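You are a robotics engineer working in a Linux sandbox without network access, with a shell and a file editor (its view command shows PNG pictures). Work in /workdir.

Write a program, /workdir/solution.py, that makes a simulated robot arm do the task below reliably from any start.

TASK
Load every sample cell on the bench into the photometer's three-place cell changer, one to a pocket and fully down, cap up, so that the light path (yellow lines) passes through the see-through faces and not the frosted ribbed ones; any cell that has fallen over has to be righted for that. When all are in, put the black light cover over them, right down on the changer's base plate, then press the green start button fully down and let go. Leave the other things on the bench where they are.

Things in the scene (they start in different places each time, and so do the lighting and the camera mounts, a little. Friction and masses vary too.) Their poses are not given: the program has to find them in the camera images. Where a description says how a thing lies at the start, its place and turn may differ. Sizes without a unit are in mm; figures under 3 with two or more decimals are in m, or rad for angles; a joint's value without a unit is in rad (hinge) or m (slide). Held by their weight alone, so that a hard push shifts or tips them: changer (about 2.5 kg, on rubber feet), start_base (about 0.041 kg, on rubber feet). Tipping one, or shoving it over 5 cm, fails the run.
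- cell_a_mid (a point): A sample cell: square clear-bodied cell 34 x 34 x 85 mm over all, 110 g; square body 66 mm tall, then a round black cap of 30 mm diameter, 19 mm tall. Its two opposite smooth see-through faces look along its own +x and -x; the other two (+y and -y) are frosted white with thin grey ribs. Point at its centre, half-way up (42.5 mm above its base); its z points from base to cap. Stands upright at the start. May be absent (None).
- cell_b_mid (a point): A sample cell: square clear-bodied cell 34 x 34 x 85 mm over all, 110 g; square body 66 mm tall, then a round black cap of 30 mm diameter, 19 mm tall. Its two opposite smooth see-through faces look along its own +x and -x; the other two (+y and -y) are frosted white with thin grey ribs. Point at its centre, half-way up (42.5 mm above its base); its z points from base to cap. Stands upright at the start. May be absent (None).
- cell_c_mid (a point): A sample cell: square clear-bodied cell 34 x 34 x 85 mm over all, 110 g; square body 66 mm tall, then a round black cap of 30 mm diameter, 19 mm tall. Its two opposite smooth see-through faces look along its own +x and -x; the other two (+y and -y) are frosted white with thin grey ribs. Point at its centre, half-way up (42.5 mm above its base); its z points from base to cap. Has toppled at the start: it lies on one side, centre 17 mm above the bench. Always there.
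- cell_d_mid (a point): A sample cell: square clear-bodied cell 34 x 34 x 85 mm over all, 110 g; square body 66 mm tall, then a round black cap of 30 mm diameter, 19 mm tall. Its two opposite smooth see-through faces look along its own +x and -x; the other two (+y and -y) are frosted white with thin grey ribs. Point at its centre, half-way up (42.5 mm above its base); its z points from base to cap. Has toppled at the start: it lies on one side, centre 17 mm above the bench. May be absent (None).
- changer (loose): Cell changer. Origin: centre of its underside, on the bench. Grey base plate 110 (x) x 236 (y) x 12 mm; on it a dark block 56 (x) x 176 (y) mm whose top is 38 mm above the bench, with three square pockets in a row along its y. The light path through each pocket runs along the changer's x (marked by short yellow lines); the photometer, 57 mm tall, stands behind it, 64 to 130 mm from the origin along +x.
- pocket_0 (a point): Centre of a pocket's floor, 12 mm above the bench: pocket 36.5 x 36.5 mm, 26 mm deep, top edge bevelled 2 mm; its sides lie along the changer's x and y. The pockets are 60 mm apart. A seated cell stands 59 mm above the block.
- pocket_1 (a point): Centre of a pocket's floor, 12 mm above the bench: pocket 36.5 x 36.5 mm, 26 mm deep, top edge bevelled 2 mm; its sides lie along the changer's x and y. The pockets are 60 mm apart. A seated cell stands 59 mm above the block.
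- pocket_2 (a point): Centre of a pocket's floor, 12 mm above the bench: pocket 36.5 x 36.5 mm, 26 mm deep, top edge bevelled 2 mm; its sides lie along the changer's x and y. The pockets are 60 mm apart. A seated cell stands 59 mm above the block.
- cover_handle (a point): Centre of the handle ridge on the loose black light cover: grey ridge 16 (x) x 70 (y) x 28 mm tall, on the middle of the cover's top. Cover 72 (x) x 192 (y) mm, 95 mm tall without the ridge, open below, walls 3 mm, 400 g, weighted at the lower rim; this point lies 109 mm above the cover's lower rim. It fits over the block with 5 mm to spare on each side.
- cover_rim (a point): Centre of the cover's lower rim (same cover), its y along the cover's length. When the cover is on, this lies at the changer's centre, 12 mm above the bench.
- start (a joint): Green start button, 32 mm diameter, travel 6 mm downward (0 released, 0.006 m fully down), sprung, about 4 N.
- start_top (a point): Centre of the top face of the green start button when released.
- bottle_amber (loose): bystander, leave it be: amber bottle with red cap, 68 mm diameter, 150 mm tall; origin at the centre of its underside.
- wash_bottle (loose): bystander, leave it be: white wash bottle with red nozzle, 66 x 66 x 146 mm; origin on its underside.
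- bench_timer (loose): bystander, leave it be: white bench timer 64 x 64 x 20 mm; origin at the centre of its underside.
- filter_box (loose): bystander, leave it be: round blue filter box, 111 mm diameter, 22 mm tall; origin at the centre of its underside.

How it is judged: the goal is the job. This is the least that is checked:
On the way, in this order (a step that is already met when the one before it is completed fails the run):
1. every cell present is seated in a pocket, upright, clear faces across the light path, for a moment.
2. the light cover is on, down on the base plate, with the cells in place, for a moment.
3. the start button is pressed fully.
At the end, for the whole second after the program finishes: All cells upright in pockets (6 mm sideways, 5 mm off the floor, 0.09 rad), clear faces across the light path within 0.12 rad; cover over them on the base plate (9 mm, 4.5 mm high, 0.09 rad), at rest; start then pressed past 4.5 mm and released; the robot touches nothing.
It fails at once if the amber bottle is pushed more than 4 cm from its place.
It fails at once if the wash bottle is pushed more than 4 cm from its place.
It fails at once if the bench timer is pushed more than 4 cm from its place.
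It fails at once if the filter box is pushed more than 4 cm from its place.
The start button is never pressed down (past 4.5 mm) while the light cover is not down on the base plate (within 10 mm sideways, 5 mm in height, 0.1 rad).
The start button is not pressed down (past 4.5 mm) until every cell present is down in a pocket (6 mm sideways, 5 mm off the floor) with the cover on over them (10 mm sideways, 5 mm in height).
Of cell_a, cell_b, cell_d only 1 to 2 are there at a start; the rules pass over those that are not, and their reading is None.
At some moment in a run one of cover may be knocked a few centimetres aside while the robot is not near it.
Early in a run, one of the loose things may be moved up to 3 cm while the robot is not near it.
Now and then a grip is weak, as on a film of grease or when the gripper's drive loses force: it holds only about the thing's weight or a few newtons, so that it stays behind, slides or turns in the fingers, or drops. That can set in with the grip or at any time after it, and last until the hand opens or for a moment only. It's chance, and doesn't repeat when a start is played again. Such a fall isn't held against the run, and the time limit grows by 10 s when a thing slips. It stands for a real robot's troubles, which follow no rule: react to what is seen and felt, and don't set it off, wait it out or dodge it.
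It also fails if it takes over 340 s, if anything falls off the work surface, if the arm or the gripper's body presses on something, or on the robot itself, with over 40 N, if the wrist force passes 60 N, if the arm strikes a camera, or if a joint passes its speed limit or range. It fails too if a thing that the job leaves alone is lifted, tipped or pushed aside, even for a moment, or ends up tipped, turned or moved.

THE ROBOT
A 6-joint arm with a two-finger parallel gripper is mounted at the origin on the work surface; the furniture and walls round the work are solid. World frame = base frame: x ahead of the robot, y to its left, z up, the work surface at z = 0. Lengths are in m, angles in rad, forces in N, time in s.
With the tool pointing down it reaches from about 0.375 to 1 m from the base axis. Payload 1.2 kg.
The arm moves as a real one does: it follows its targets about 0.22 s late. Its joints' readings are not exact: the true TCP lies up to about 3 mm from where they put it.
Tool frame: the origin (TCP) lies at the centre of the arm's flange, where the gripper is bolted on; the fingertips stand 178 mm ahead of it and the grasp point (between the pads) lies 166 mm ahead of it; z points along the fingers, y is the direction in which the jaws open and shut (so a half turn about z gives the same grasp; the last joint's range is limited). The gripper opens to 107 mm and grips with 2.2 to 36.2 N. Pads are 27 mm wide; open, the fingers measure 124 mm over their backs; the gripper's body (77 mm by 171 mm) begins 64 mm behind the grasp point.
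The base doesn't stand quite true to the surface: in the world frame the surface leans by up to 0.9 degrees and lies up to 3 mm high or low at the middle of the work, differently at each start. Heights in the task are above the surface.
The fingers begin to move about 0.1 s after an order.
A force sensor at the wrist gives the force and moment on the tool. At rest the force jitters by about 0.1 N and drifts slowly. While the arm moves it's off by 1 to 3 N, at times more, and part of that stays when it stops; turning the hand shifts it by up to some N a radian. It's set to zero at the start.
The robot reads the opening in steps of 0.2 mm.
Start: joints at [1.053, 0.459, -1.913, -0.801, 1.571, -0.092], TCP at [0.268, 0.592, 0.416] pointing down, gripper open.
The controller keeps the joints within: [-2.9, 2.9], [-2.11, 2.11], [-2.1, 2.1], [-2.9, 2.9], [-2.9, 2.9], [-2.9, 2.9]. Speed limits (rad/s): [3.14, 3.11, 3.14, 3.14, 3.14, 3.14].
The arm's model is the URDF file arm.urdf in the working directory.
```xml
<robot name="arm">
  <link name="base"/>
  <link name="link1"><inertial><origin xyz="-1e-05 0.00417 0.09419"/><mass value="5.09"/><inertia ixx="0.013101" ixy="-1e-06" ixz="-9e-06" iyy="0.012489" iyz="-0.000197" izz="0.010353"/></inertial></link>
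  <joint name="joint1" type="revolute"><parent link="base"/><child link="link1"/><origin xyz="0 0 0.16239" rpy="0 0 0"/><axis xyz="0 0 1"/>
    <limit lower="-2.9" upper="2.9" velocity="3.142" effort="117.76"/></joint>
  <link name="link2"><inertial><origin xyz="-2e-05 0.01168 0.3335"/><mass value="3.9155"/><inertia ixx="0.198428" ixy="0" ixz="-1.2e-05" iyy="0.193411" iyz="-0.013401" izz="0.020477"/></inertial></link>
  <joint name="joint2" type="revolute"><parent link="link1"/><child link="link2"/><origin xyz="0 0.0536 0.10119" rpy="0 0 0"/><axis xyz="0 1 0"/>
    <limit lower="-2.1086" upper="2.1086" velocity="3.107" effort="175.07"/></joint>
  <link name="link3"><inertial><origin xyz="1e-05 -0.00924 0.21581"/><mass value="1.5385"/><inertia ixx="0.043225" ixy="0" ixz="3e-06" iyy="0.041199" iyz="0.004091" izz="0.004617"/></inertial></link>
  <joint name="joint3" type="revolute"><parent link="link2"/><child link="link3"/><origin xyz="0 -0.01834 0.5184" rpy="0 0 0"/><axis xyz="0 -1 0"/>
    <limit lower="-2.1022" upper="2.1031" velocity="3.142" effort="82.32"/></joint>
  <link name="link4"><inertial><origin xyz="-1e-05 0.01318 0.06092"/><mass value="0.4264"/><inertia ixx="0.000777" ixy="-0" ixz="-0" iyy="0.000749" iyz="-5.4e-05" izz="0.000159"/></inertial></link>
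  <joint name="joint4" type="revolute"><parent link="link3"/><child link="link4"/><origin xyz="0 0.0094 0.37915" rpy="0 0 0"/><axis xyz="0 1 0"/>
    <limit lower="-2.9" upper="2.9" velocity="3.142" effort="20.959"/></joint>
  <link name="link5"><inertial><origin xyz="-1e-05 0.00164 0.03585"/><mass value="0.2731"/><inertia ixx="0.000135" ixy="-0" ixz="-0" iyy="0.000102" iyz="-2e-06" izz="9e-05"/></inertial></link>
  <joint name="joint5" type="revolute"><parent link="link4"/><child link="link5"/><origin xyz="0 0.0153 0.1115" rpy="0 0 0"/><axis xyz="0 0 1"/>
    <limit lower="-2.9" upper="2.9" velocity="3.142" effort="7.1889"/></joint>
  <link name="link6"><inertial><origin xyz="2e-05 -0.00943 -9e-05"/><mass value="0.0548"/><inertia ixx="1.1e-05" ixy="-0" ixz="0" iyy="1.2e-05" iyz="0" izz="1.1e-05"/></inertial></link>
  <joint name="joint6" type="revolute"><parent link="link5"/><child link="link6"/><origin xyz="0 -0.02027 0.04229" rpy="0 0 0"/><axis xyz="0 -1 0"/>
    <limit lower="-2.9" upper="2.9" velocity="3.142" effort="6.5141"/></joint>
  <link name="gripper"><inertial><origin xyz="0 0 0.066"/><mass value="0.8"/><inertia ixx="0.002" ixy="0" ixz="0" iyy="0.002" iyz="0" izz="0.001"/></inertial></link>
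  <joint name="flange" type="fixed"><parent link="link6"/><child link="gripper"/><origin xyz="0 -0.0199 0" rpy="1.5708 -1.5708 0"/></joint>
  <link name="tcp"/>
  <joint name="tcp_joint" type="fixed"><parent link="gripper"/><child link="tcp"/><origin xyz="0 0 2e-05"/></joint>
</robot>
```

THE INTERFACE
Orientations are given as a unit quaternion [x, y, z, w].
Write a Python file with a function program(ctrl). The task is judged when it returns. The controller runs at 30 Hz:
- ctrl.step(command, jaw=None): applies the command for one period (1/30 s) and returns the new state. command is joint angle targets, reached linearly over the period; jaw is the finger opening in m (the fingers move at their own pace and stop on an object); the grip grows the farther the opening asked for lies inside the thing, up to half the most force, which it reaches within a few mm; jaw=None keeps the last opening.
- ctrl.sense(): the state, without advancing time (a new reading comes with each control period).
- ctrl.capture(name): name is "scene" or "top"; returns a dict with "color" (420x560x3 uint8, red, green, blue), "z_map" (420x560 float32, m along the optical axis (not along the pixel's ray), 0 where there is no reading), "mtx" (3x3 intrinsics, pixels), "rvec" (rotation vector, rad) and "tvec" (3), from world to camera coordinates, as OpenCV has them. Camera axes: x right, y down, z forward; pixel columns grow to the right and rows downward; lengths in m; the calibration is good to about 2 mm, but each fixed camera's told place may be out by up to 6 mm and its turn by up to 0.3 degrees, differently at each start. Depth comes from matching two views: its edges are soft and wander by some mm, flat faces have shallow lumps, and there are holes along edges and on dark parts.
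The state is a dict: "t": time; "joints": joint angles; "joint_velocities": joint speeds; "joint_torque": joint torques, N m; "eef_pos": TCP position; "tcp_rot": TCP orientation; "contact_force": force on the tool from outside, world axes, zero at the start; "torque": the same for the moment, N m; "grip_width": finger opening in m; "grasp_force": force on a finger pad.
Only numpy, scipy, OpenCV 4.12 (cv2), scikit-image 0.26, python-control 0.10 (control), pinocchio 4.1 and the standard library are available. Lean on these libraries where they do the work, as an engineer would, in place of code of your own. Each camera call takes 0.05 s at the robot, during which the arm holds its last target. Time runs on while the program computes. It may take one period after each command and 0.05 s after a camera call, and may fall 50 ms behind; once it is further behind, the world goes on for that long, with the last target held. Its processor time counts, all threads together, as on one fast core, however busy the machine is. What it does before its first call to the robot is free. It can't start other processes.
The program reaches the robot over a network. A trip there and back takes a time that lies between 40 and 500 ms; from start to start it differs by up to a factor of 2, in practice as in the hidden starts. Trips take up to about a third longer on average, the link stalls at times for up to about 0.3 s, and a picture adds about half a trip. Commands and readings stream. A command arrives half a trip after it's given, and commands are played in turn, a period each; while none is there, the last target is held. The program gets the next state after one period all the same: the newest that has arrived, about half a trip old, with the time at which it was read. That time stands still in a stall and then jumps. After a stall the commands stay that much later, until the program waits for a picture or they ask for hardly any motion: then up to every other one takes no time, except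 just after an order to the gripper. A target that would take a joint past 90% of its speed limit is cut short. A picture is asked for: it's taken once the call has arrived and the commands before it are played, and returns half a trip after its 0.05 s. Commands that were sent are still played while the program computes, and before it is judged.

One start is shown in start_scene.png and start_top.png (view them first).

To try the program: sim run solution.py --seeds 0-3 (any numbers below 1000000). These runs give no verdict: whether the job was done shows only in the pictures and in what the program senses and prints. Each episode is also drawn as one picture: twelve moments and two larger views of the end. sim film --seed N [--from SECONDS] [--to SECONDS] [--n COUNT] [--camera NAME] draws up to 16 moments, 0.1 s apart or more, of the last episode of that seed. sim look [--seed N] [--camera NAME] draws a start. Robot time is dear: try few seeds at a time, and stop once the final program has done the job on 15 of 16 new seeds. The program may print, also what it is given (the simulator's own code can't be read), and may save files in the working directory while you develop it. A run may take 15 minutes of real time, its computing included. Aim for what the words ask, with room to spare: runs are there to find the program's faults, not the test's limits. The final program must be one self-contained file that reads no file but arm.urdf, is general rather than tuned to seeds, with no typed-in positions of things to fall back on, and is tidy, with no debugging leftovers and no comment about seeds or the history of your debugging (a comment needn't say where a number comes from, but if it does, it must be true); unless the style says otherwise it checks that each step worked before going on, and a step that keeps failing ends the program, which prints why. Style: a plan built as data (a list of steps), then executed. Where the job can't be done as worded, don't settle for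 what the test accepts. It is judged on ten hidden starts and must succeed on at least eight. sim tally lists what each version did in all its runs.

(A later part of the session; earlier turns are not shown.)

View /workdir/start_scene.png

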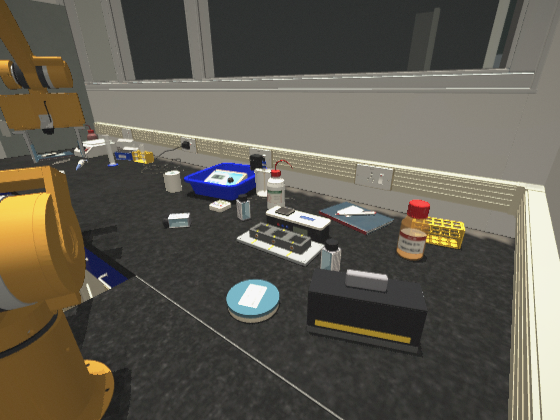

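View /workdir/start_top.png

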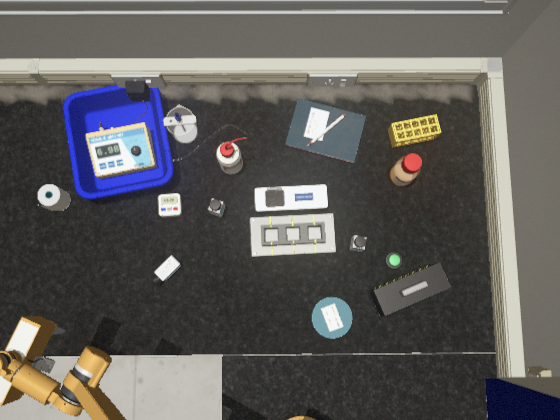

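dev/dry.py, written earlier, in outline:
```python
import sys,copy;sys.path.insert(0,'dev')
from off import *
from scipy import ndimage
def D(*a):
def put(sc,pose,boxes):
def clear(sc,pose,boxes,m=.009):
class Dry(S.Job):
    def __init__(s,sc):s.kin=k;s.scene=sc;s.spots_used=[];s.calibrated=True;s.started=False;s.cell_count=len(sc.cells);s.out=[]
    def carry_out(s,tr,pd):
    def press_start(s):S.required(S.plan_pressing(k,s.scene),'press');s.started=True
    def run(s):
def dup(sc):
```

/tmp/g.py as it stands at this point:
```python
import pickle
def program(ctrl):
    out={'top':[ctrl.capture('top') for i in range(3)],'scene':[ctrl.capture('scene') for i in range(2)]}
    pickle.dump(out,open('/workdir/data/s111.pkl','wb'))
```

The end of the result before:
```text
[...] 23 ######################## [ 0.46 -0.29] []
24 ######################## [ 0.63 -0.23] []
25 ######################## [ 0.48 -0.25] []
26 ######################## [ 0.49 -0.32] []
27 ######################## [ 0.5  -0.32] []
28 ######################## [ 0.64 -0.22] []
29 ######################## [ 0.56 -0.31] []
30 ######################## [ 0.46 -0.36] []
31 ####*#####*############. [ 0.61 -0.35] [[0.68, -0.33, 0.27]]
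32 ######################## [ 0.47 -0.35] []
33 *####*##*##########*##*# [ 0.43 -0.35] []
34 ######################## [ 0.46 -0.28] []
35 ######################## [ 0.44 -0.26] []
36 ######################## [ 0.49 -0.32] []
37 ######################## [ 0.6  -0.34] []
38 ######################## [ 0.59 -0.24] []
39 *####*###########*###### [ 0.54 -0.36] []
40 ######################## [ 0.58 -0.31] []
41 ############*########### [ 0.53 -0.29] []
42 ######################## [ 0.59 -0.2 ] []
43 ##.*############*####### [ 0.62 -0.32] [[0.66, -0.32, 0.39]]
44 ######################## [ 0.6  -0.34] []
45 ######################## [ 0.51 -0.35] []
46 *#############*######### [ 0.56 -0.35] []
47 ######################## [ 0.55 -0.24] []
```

```bash
cd /workdir && cat > dev/wall8.py <<'EOF'
import sys,glob;sys.path.insert(0,'dev')
from dry import *
S.DEBUG=lambda *a:None
e=S.Eyes(Fake(pickle.load(open(f'data/s111.pkl','rb'))));e.align();sc=e.survey();k.world_from_bench=e.world_from_bench
print(S.wrap(S.yaw_of(sc.cover),np.pi),sc.cover[:2,3])
for c,y in zip(sc.cells,S.POCKET_YS):clear(sc,c.pose,CB);c.pose=sc.changer@S.shift(0,y,.012);c.state='seated'
clear(sc,sc.cover,S.COVER_BOXES,.02)
if sys.argv[1]=='fine':
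    S.COVER_GRASPS+=[S.Grasp(S.planar(0,0,yaw,S.COVER_TOP+.017+.012*abs(p))@S.turn((0,p,0))@S.POINTING_DOWN,.016,.03) for p in(.1,-.1,.3,-.3,.5,-.5) for yaw in(np.pi/2,-np.pi/2)]
for x in np.arange(.70,.61,-.02):
    out=[]
    for yaw in(-.4,-.2,0,.2,.4):
        row=''
        for y in np.arange(-.28,-.41,-.02):
            s2=dup(sc);p=s2.cover=S.planar(x,y,yaw)
            if s2.heights[S.footprint(p,S.COVER_BOXES)&(S.MAP_POINTS[...,1]>-.47)].max()>.1:row+=' ';continue
            put(s2,p,S.COVER_BOXES);row+='#' if S.plan_covering(k,s2,1.) else '*' if S.plan_covering(k,s2,.5) else 'f' if S.plan_fetching(k,s2) else '.'
        out.append(row)
    print('%.2f'%x,' | '.join(out),flush=True)
EOF
export OPENBLAS_NUM_THREADS=1; python3 dev/wall8.py now > /tmp/a.txt & python3 dev/wall8.py fine > /tmp/b.txt; wait; cat /tmp/a.txt /tmp/b.txt
```

```text
0.21623552071401297 [ 0.6232 -0.3491]
0.70      *. |      .. |       . |      *# |    ..#*
0.68      *. |      .. |    ***# | **..*## | *.*..#*
0.66     **. | ##*###. | ##*#### | #**.*## | #.*.*##
0.64 ###**.. | ####### | ##*#### | ##**### | #######
0.62 ####### | ####### | ####### | ####### | #######
0.21623552071401297 [ 0.6232 -0.3491]
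0.70      *. |      .. |       . |      *# |    ..##
0.68      *. |      .. |    ***# | **..### | *.*..##
0.66     **. | ##*###. | ##*#### | #**.### | #.*.*##
0.64 ###**.. | ####### | ##*#### | ##**### | #######
0.62 ####### | ####### | ####### | ####### | #######
```

```bash
cd /workdir && cat > dev/wall9.py <<'EOF'
import sys,glob;sys.path.insert(0,'dev')
from dry import *
S.DEBUG=lambda *a:None
e=S.Eyes(Fake(pickle.load(open(f'data/s111.pkl','rb'))));e.align();sc=e.survey();k.world_from_bench=e.world_from_bench
for c,y in zip(sc.cells,S.POCKET_YS):clear(sc,c.pose,CB);c.pose=sc.changer@S.shift(0,y,.012);c.state='seated'
clear(sc,sc.cover,S.COVER_BOXES,.02)
m=(sc.heights>.12)&(S.MAP_POINTS[...,1]<-.1)&(S.MAP_POINTS[...,1]>-.45)&(S.MAP_POINTS[...,0]<.9);print('bottle',S.MAP_POINTS[m].mean(0))
for x,y,yaw in((.66,-.34,.2),(.68,-.32,.2),(.68,-.34,.2),(.68,-.34,.4),(.68,-.38,-.2),(.68,-.4,-.2),(.64,-.4,-.4)):
    s2=dup(sc);p=s2.cover=S.planar(x,y,yaw);put(s2,p,S.COVER_BOXES)
    ob=S.Obstacles(s2,S.footprint(p,S.COVER_BOXES,.009));pl=S.Planner(k,ob,.5);shape=np.vstack([S.box_points(b,.018) for b in S.COVER_BOXES]);row=[]
    for g in S.COVER_GRASPS:
        q=k.solve(p@g.pose)
        if q is None:r='ik'
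        elif not pl.clear([q],g.opening):
            f=k.frames(q);r='wall' if ob.wall_clearance(S.apply(f[1],S.WRIST_POINTS))<.022 else 'obs'
        elif not pl.access(q,.05,g.opening):r='acc'
        else:r='OK' if pl.route(q,S.shift(z=.048)@s2.changer@S.shift(z=.012)@g.pose,.035,g.width,S.local(g.pose,shape),S.local(g.pose,np.zeros(3))) else 'route'
        row.append(r)
    print(x,y,yaw,'load gap %.3f'%ob.clearance(S.apply(p,shape)+(0,0,.035)),*row)
EOF
OPENBLAS_NUM_THREADS=1 python3 dev/wall9.py
```

```text
bottle [ 0.746  -0.2573  0.    ]
0.66 -0.34 0.2 load gap 0.022 ik ik obs ik ik obs obs ik ik obs obs ik ik obs ik ik ik wall wall ik ik wall wall ik ik wall wall ik
0.68 -0.32 0.2 load gap 0.010 ik ik obs ik ik obs obs ik ik obs obs ik ik obs ik ik ik obs obs ik ik wall wall ik ik wall wall ik
0.68 -0.34 0.2 load gap 0.010 ik ik ik ik ik ik obs ik ik obs obs ik ik obs ik ik ik wall wall ik ik wall wall ik ik wall wall ik
0.68 -0.34 0.4 load gap 0.014 ik ik obs ik ik obs obs ik ik obs obs ik ik obs ik ik ik ik ik ik ik wall wall ik ik wall wall ik
0.68 -0.38 -0.2 load gap 0.010 ik ik ik ik ik ik ik ik ik ik ik ik ik ik ik ik ik ik ik ik ik wall wall ik ik wall wall ik
0.68 -0.4 -0.2 load gap 0.010 ik ik ik ik ik ik ik ik ik ik ik ik ik ik ik ik ik ik ik ik ik wall wall ik ik wall wall ik
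0.64 -0.4 -0.4 load gap 0.010 ik ik ik ik ik ik ik ik ik ik ik ik ik ik ik ik ik wall ik ik ik wall ik ik ik wall ik ik
```

```bash
cd /workdir && md5sum solution.py; sim run solution.py --seeds 112-115 2>&1 | tee data/final_112.txt
```

```text
f60e756d4ac71ce2b52ebccd3fbf5357  solution.py
seed 112: ran (115.19 s, 2.61 s of it while the program computed)
  peaks (forces smoothed over 0.04 s; joint_speed as a share of its limit): {'wrist_N': 12.66, 'joint_speed': 0.67}
  printed:
      2.5 s  survey the bench: done
     27.2 s  touch the changer: done
     48.0 s  load a cell: done
     64.3 s  right a cell: done
     81.9 s  load a cell: done
    101.7 s  put the cover on: done
    113.2 s  press start: done
    113.2 s  the cells are loaded and covered, and start has been pressed
seed 113: ran (115.41 s, 3.46 s of it while the program computed)
  peaks (forces smoothed over 0.04 s; joint_speed as a share of its limit): {'wrist_N': 14.98, 'joint_speed': 0.68}
  printed:
      2.5 s  survey the bench: done
      6.0 s  touch the changer: something has moved since the survey
     30.3 s  touch the changer: done
     47.6 s  load a cell: done
     63.0 s  right a cell: done
     82.3 s  load a cell: done
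    101.8 s  put the cover on: done
    113.2 s  press start: done
    113.2 s  the cells are loaded and covered, and start has been pressed
seed 114: ran (114.92 s, 3.08 s of it while the program computed)
  peaks (forces smoothed over 0.04 s; joint_speed as a share of its limit): {'wrist_N': 13.34, 'joint_speed': 0.69}
  printed:
      2.5 s  survey the bench: done
     26.7 s  touch the changer: done
     47.2 s  load a cell: done
     62.5 s  right a cell: done
     81.6 s  load a cell: done
    100.7 s  put the cover on: done
    112.8 s  press start: done
    112.8 s  the cells are loaded and covered, and start has been pressed
seed 115: ran (130.42 s, 4.13 s of it while the program computed)
  peaks (forces smoothed over 0.04 s; joint_speed as a share of its limit): {'wrist_N': 14.64, 'joint_speed': 0.68}
  printed:
      2.6 s  survey the bench: done
     27.1 s  touch the changer: done
     45.5 s  load a cell: done
     61.0 s  right a cell: had to make room first
     78.1 s  right a cell: done
     97.5 s  load a cell: done
    117.2 s  put the cover on: done
    128.2 s  press start: done
    128.2 s  the cells are loaded and covered, and start has been pressed
seed 112 drawn, picture: /workdir/pics/film_90_112.png
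seed 113 drawn, picture: /workdir/pics/film_90_113.png
seed 114 drawn, picture: /workdir/pics/film_90_114.png
seed 115 drawn, picture: /workdir/pics/film_90_115.png
4 run
```

```bash
cd /workdir && sim run solution.py --seeds 116-119 2>&1 | tee data/final_116.txt
```

```text
seed 116: ran (131.82 s, 3.82 s of it while the program computed)
  peaks (forces smoothed over 0.04 s; joint_speed as a share of its limit): {'wrist_N': 13.99, 'joint_speed': 0.68}
  printed:
      2.5 s  survey the bench: done
     26.6 s  touch the changer: done
     45.4 s  load a cell: done
     60.6 s  right a cell: had to make room first
     62.9 s  right a cell: something has moved since the survey
     80.9 s  right a cell: done
     98.3 s  load a cell: done
    118.2 s  put the cover on: done
    129.6 s  press start: done
    129.6 s  the cells are loaded and covered, and start has been pressed
seed 117: ran (113.46 s, 2.94 s of it while the program computed)
  peaks (forces smoothed over 0.04 s; joint_speed as a share of its limit): {'wrist_N': 15.98, 'joint_speed': 0.68}
  printed:
      2.5 s  survey the bench: done
     27.0 s  touch the changer: done
     44.9 s  load a cell: done
     60.5 s  right a cell: done
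     79.9 s  load a cell: done
     99.9 s  put the cover on: done
    111.3 s  press start: done
    111.3 s  the cells are loaded and covered, and start has been pressed
seed 118: ran (114.24 s, 3.43 s of it while the program computed)
  peaks (forces smoothed over 0.04 s; joint_speed as a share of its limit): {'wrist_N': 15.67, 'joint_speed': 0.67}
  printed:
      2.5 s  survey the bench: done
     27.9 s  touch the changer: done
     46.5 s  load a cell: done
     62.7 s  right a cell: done
     80.6 s  load a cell: done
    100.1 s  put the cover on: done
    111.7 s  press start: done
    111.7 s  the cells are loaded and covered, and start has been pressed
seed 119: ran (134.57 s, 3.57 s of it while the program computed)
  peaks (forces smoothed over 0.04 s; joint_speed as a share of its limit): {'wrist_N': 16.09, 'joint_speed': 0.67}
  printed:
      2.6 s  survey the bench: done
     27.1 s  touch the changer: done
     46.7 s  load a cell: done
     62.8 s  right a cell: done
     81.0 s  load a cell: done
     99.6 s  put the cover on: had to bring it within easier reach first
    120.4 s  put the cover on: done
    132.2 s  press start: done
    132.2 s  the cells are loaded and covered, and start has been pressed
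seed 116 drawn, picture: /workdir/pics/film_94_116.png
seed 117 drawn, picture: /workdir/pics/film_94_117.png
seed 118 drawn, picture: /workdir/pics/film_94_118.png
seed 119 drawn, picture: /workdir/pics/film_94_119.png
4 run
```

```bash
cd /workdir && sim run solution.py --seeds 120-123 2>&1 | tee data/final_120.txt
```

```text
seed 120: ran (115.44 s, 3.64 s of it while the program computed)
  peaks (forces smoothed over 0.04 s; joint_speed as a share of its limit): {'wrist_N': 13.02, 'joint_speed': 0.68}
  printed:
      2.6 s  survey the bench: done
     26.2 s  touch the changer: done
     44.8 s  load a cell: done
     61.5 s  right a cell: done
     81.2 s  load a cell: done
    101.0 s  put the cover on: done
    113.1 s  press start: done
    113.1 s  the cells are loaded and covered, and start has been pressed
seed 121: ran (130.0 s, 3.93 s of it while the program computed)
  peaks (forces smoothed over 0.04 s; joint_speed as a share of its limit): {'wrist_N': 12.6, 'joint_speed': 0.69}
  printed:
      2.5 s  survey the bench: done
     26.7 s  touch the changer: done
     45.4 s  load a cell: done
     63.0 s  load a cell: done
     78.4 s  right a cell: done
     96.0 s  load a cell: done
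    116.3 s  put the cover on: done
    127.9 s  press start: done
    127.9 s  the cells are loaded and covered, and start has been pressed
seed 122: ran (111.55 s, 3.08 s of it while the program computed)
  peaks (forces smoothed over 0.04 s; joint_speed as a share of its limit): {'wrist_N': 15.07, 'joint_speed': 0.68}
  printed:
      2.5 s  survey the bench: done
     25.6 s  touch the changer: done
     43.6 s  load a cell: done
     59.5 s  right a cell: done
     78.6 s  load a cell: done
     98.2 s  put the cover on: done
    109.3 s  press start: done
    109.3 s  the cells are loaded and covered, and start has been pressed
seed 123: ran (110.42 s, 5.39 s of it while the program computed)
  peaks (forces smoothed over 0.04 s; joint_speed as a share of its limit): {'wrist_N': 14.85, 'joint_speed': 0.66}
  printed:
      2.5 s  survey the bench: done
     28.0 s  touch the changer: done
     52.1 s  load a cell: done
     69.2 s  load a cell: done
     84.5 s  right a cell: done
    103.2 s  load a cell: done
    103.2 s  put the cover on: there is no clear way to carry the cover
    103.2 s  put the cover on: there is no clear way to carry the cover
    103.2 s  put the cover on: there is no clear way to carry the cover
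    103.2 s  put the cover on: there is no clear way to carry the cover
    103.2 s  put the cover on: there is no clear way to carry the cover
    103.2 s  put the cover on: there is no clear way to carry the cover
    103.2 s  giving up on 'put the cover on' after 6 tries: there is no clear way to carry the cover
seed 120 drawn, picture: /workdir/pics/film_98_120.png
seed 121 drawn, picture: /workdir/pics/film_98_121.png
seed 122 drawn, picture: /workdir/pics/film_98_122.png
seed 123 drawn, picture: /workdir/pics/film_98_123.png
4 run
```

View /workdir/pics/film_98_123.png

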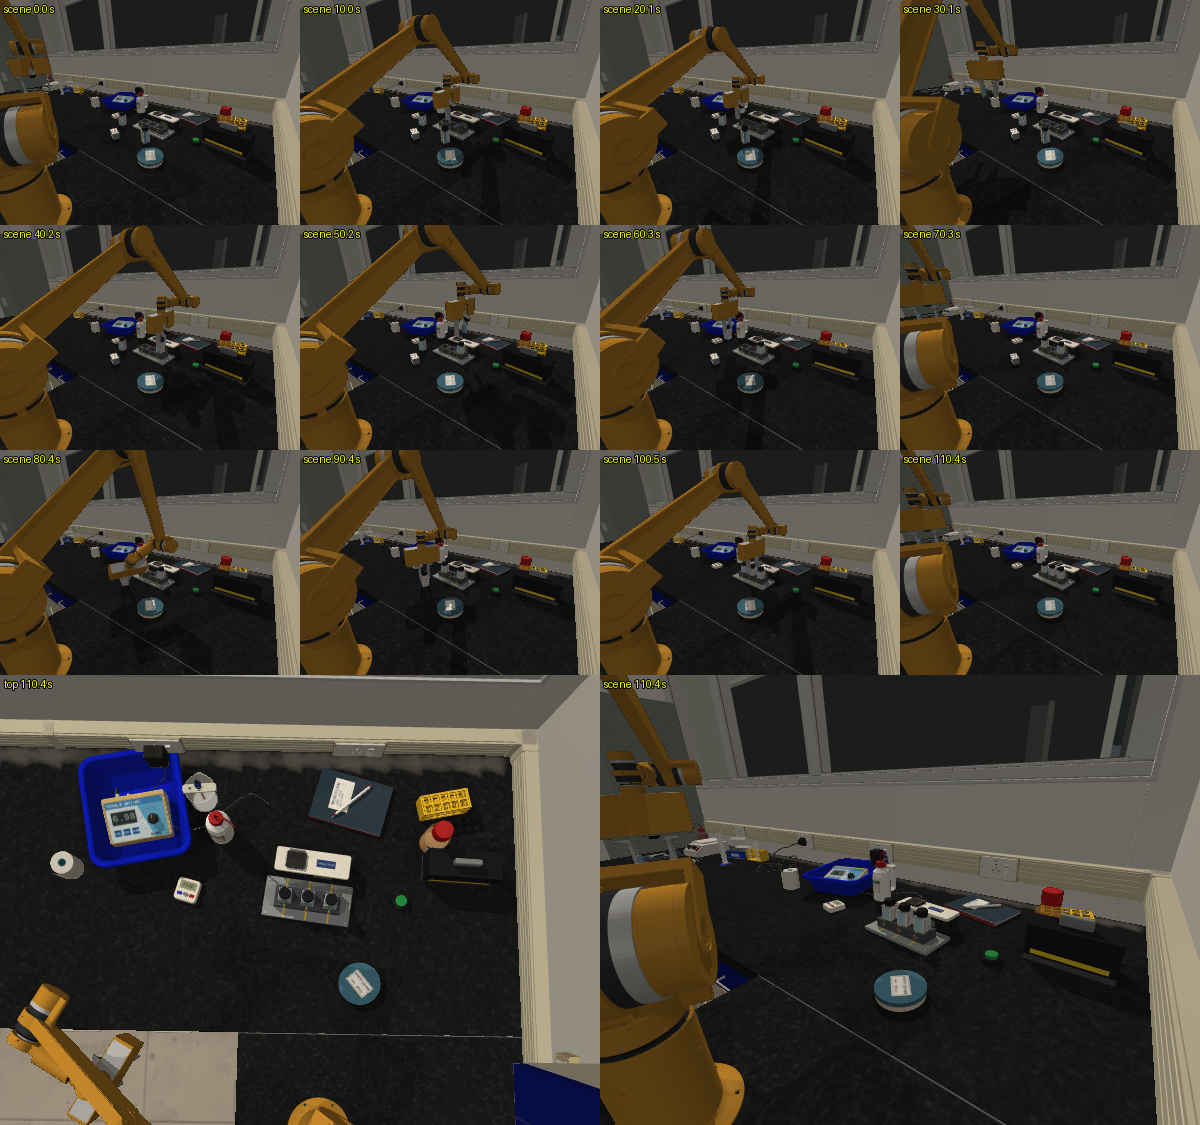

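```bash
cd /workdir && cat > dev/verify.py <<'EOF'
import re,subprocess,cv2,numpy as np,glob
txt=''.join(open(f'data/final_{n}.txt').read() for n in(108,112,116,120))
def film(s,t,cam):
    o=subprocess.run(f'sim film --seed {s} --from {t} --to {t+.1} --n 1 --camera {cam}',shell=True,capture_output=True,text=True).stdout
    return cv2.imread(o.split()[-1])[:450,:600]
A=[];B=[]
for s in range(108,124):
    blk=re.search(rf'seed {s}: ran.*?(?=\nseed )',txt,re.S).group(0)
    t=float(re.findall(r'([\d.]+) s  load a cell: done',blk)[-1])
    sheet=cv2.imread(re.search(rf'seed {s} drawn, picture: (\S+)',txt).group(1))
    im=film(s,t,'scene') if s!=111 else cv2.resize(sheet[450:675,:300],(600,450))
    a=cv2.resize(im[195:315,250:430],None,fx=2.4,fy=2.4,interpolation=cv2.INTER_CUBIC)
    a=(255*(a/255)**.75).astype(np.uint8);cv2.putText(a,str(s),(4,18),0,.6,(0,255,255),2);A.append(a)
    b=sheet[675+150:675+375,600+190:600+560].copy();b=(255*(b/255)**.7).astype(np.uint8);cv2.putText(b,str(s),(4,18),0,.6,(0,255,255),2);B.append(b)
for n,L in(('v1',A),('v2',B)):cv2.imwrite(f'pics/{n}.png',np.vstack([np.hstack(L[i:i+4]) for i in range(0,16,4)]))
EOF
python3 dev/verify.py; sim tally solution.py 2>&1 | tail -30 || sim tally
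```

View /workdir/pics/v1.png

View /workdir/pics/v2.png

```text
versions 1-53: 64 runs
version 54, dev/dbg_24.py: 1 runs, on seeds 24; peak wrist force 11 N, highest fall 33 mm, largest shift of a thing to be left alone 0 mm
version 55, dev/dbg_18.py: 1 runs, on seeds 18; peak wrist force 14 N, highest fall 50 mm, largest shift of a thing to be left alone 0 mm
version 56, dev/dbg_15.py: 1 runs, on seeds 15; peak wrist force 13 N, highest fall 100 mm, largest shift of a thing to be left alone 0 mm
version 57, dev/dbg_39.py: 1 runs, on seeds 39; peak wrist force 14 N, highest fall 0 mm, largest shift of a thing to be left alone 0 mm
version 58, dev/dbg_20.py: 1 runs, on seeds 20; peak wrist force 13 N, highest fall 0 mm, largest shift of a thing to be left alone 0 mm
version 59, solution.py: 8 runs, on seeds 100-107; peak wrist force 15 N, highest fall 0 mm, largest shift of a thing to be left alone 0 mm
version 60, /tmp/g105.py: 1 runs, on seeds 105; peak wrist force 0 N, highest fall 0 mm, largest shift of a thing to be left alone 0 mm
version 61, dev/dbg_18.py: 1 runs, on seeds 18; peak wrist force 14 N, highest fall 0 mm, largest shift of a thing to be left alone 0 mm
version 62, dev/dbg_105.py: 1 runs, on seeds 105; peak wrist force 14 N, highest fall 0 mm, largest shift of a thing to be left alone 0 mm
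version 63, dev/dbg_15.py: 1 runs, on seeds 15; peak wrist force 14 N, highest fall 0 mm, largest shift of a thing to be left alone 0 mm
version 64, solution.py as it stands: 16 runs, on seeds 108-123; peak wrist force 16 N, highest fall 0 mm, largest shift of a thing to be left alone 2 mm
version 65, /tmp/g.py: 1 runs, on seeds 111; peak wrist force 0 N, highest fall 0 mm, largest shift of a thing to be left alone 0 mm
```

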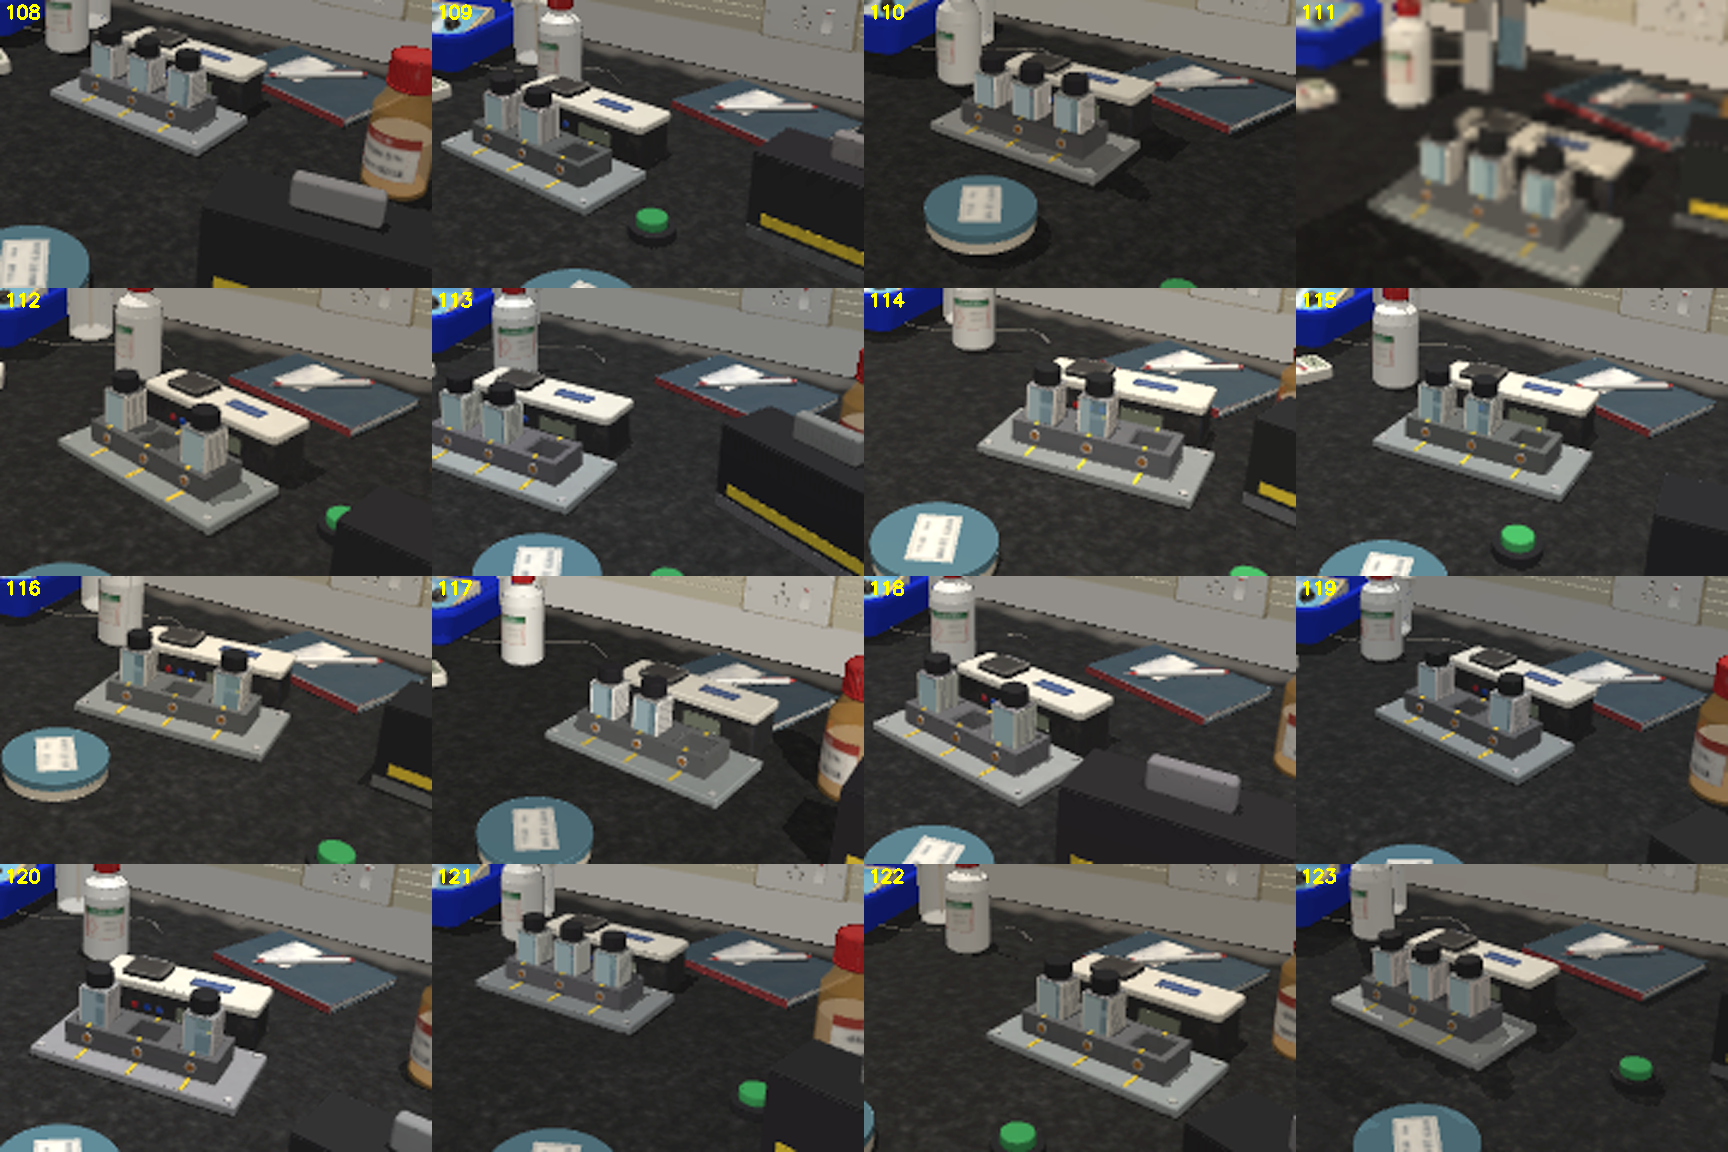

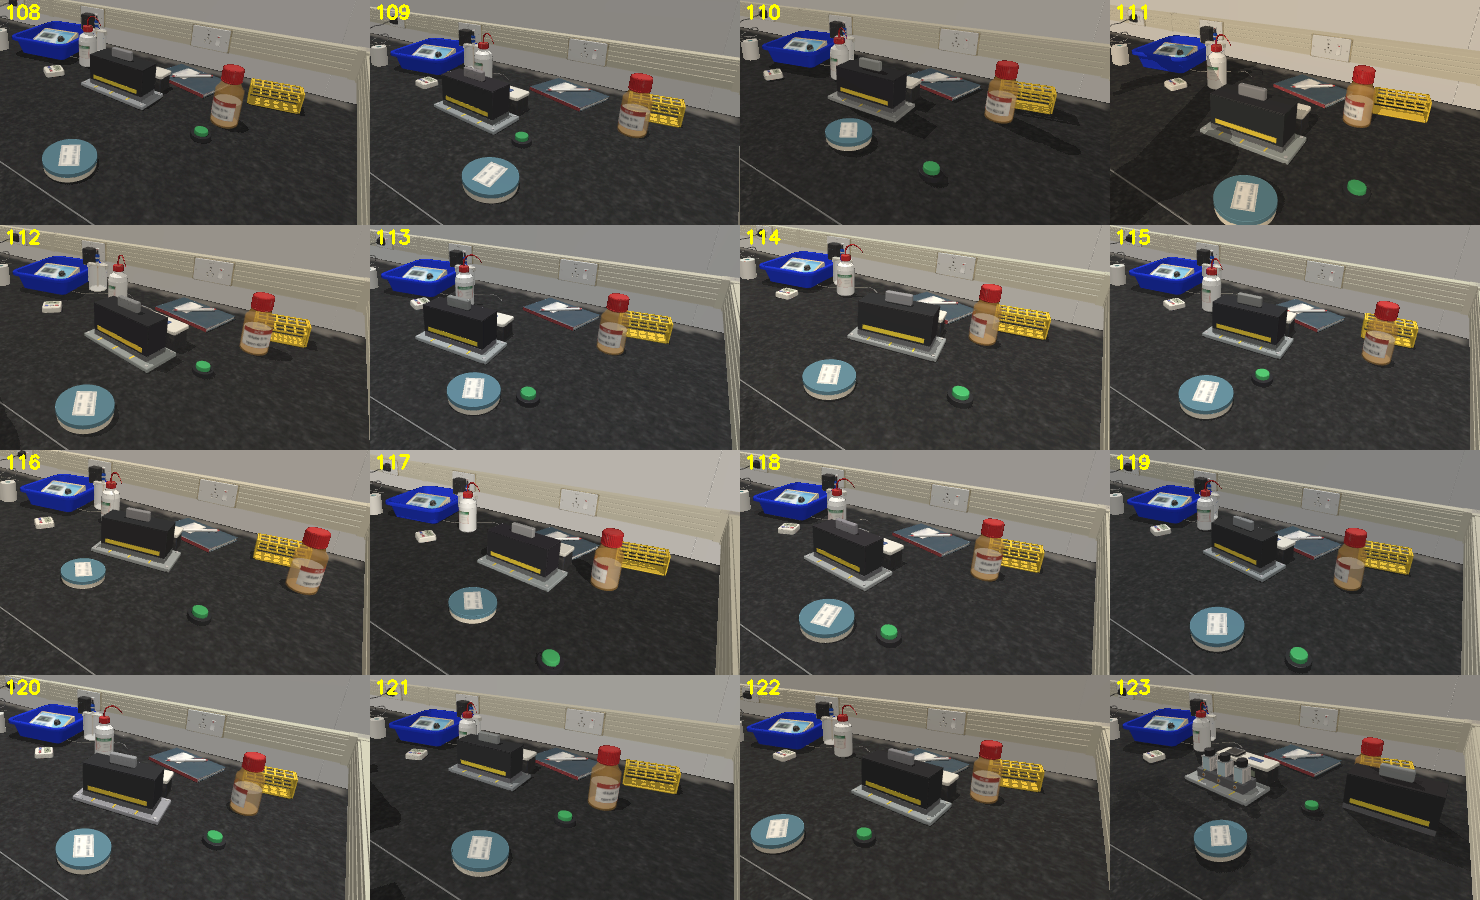

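```bash
cd /workdir && cat > dev/verify2.py <<'EOF'
import re,subprocess,cv2,numpy as np
txt=''.join(open(f'data/final_{n}.txt').read() for n in(108,112,116,120))
def film(s,t,cam):
    o=subprocess.run(f'sim film --seed {s} --from {t} --to {t+.1} --n 1 --camera {cam}',shell=True,capture_output=True,text=True).stdout
    return cv2.imread(o.split()[-1])[:450,:600]
L=[]
for s in range(108,124):
    end=cv2.imread(re.search(rf'seed {s} drawn, picture: (\S+)',txt).group(1))[675:,:600]
    d=np.clip(cv2.absdiff(end,film(s,0,'top')).astype(int)*4+end//4,0,255).astype(np.uint8)[110:360,160:540].copy()
    cv2.putText(d,str(s),(4,18),0,.6,(0,255,255),2);L.append(d)
cv2.imwrite('pics/v3.png',np.vstack([np.hstack(L[i:i+4]) for i in range(0,16,4)]))
EOF
python3 dev/verify2.py; md5sum solution.py; grep -nEi "seed|debug|todo" solution.py; wc -l solution.py
```

View /workdir/pics/v3.png

```text
f60e756d4ac71ce2b52ebccd3fbf5357  solution.py
1523 solution.py
```

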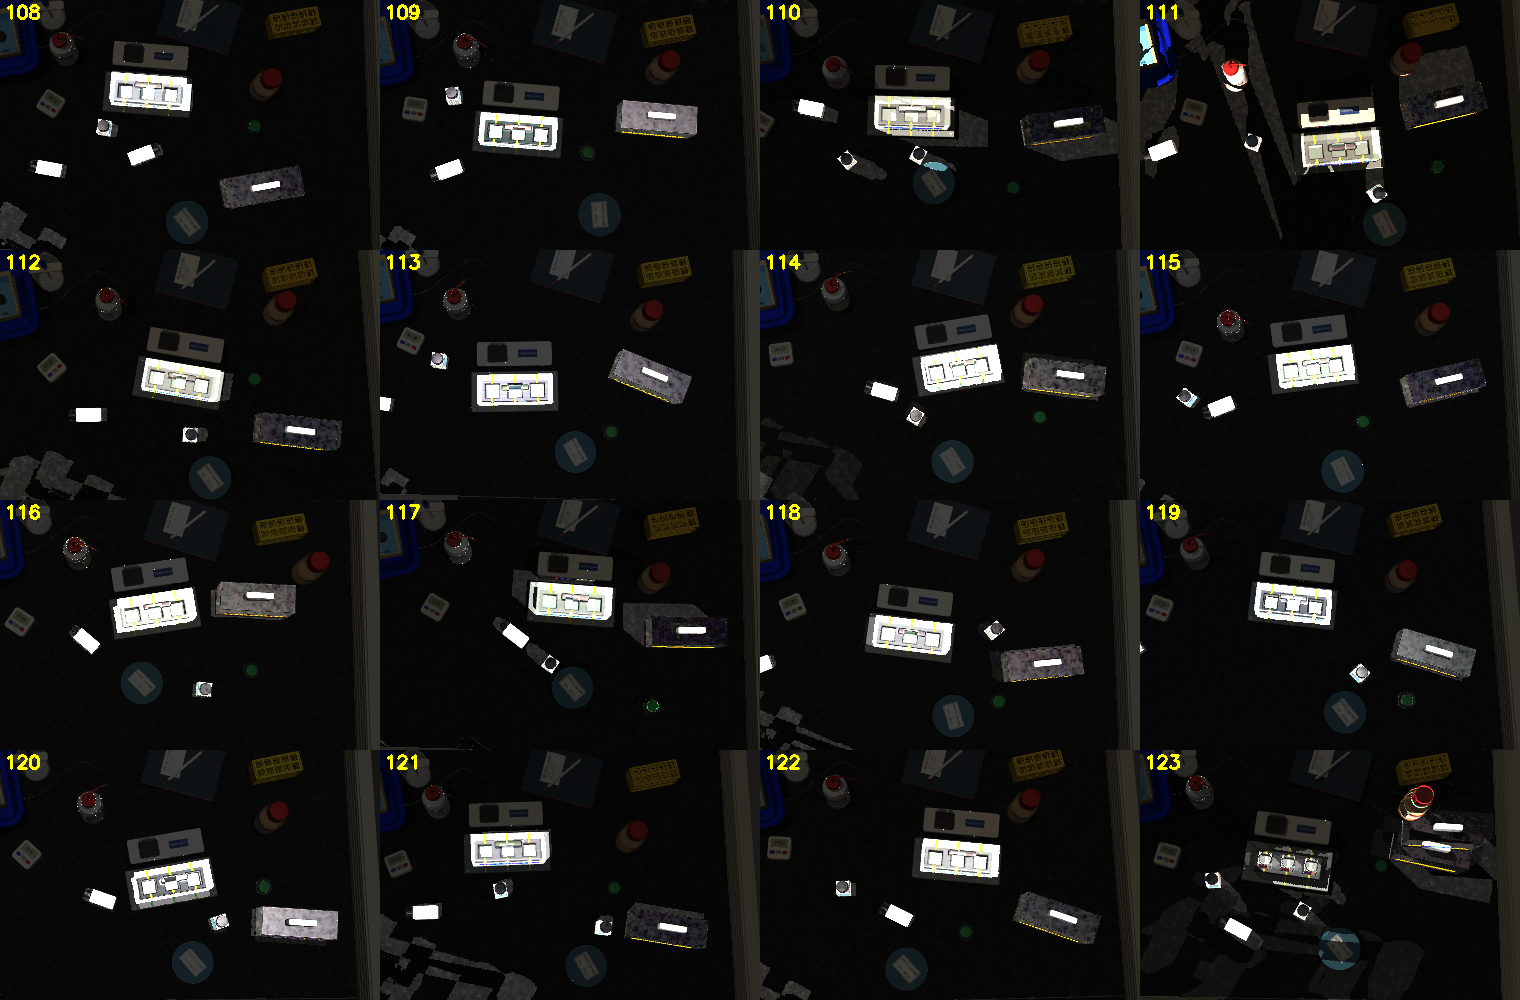

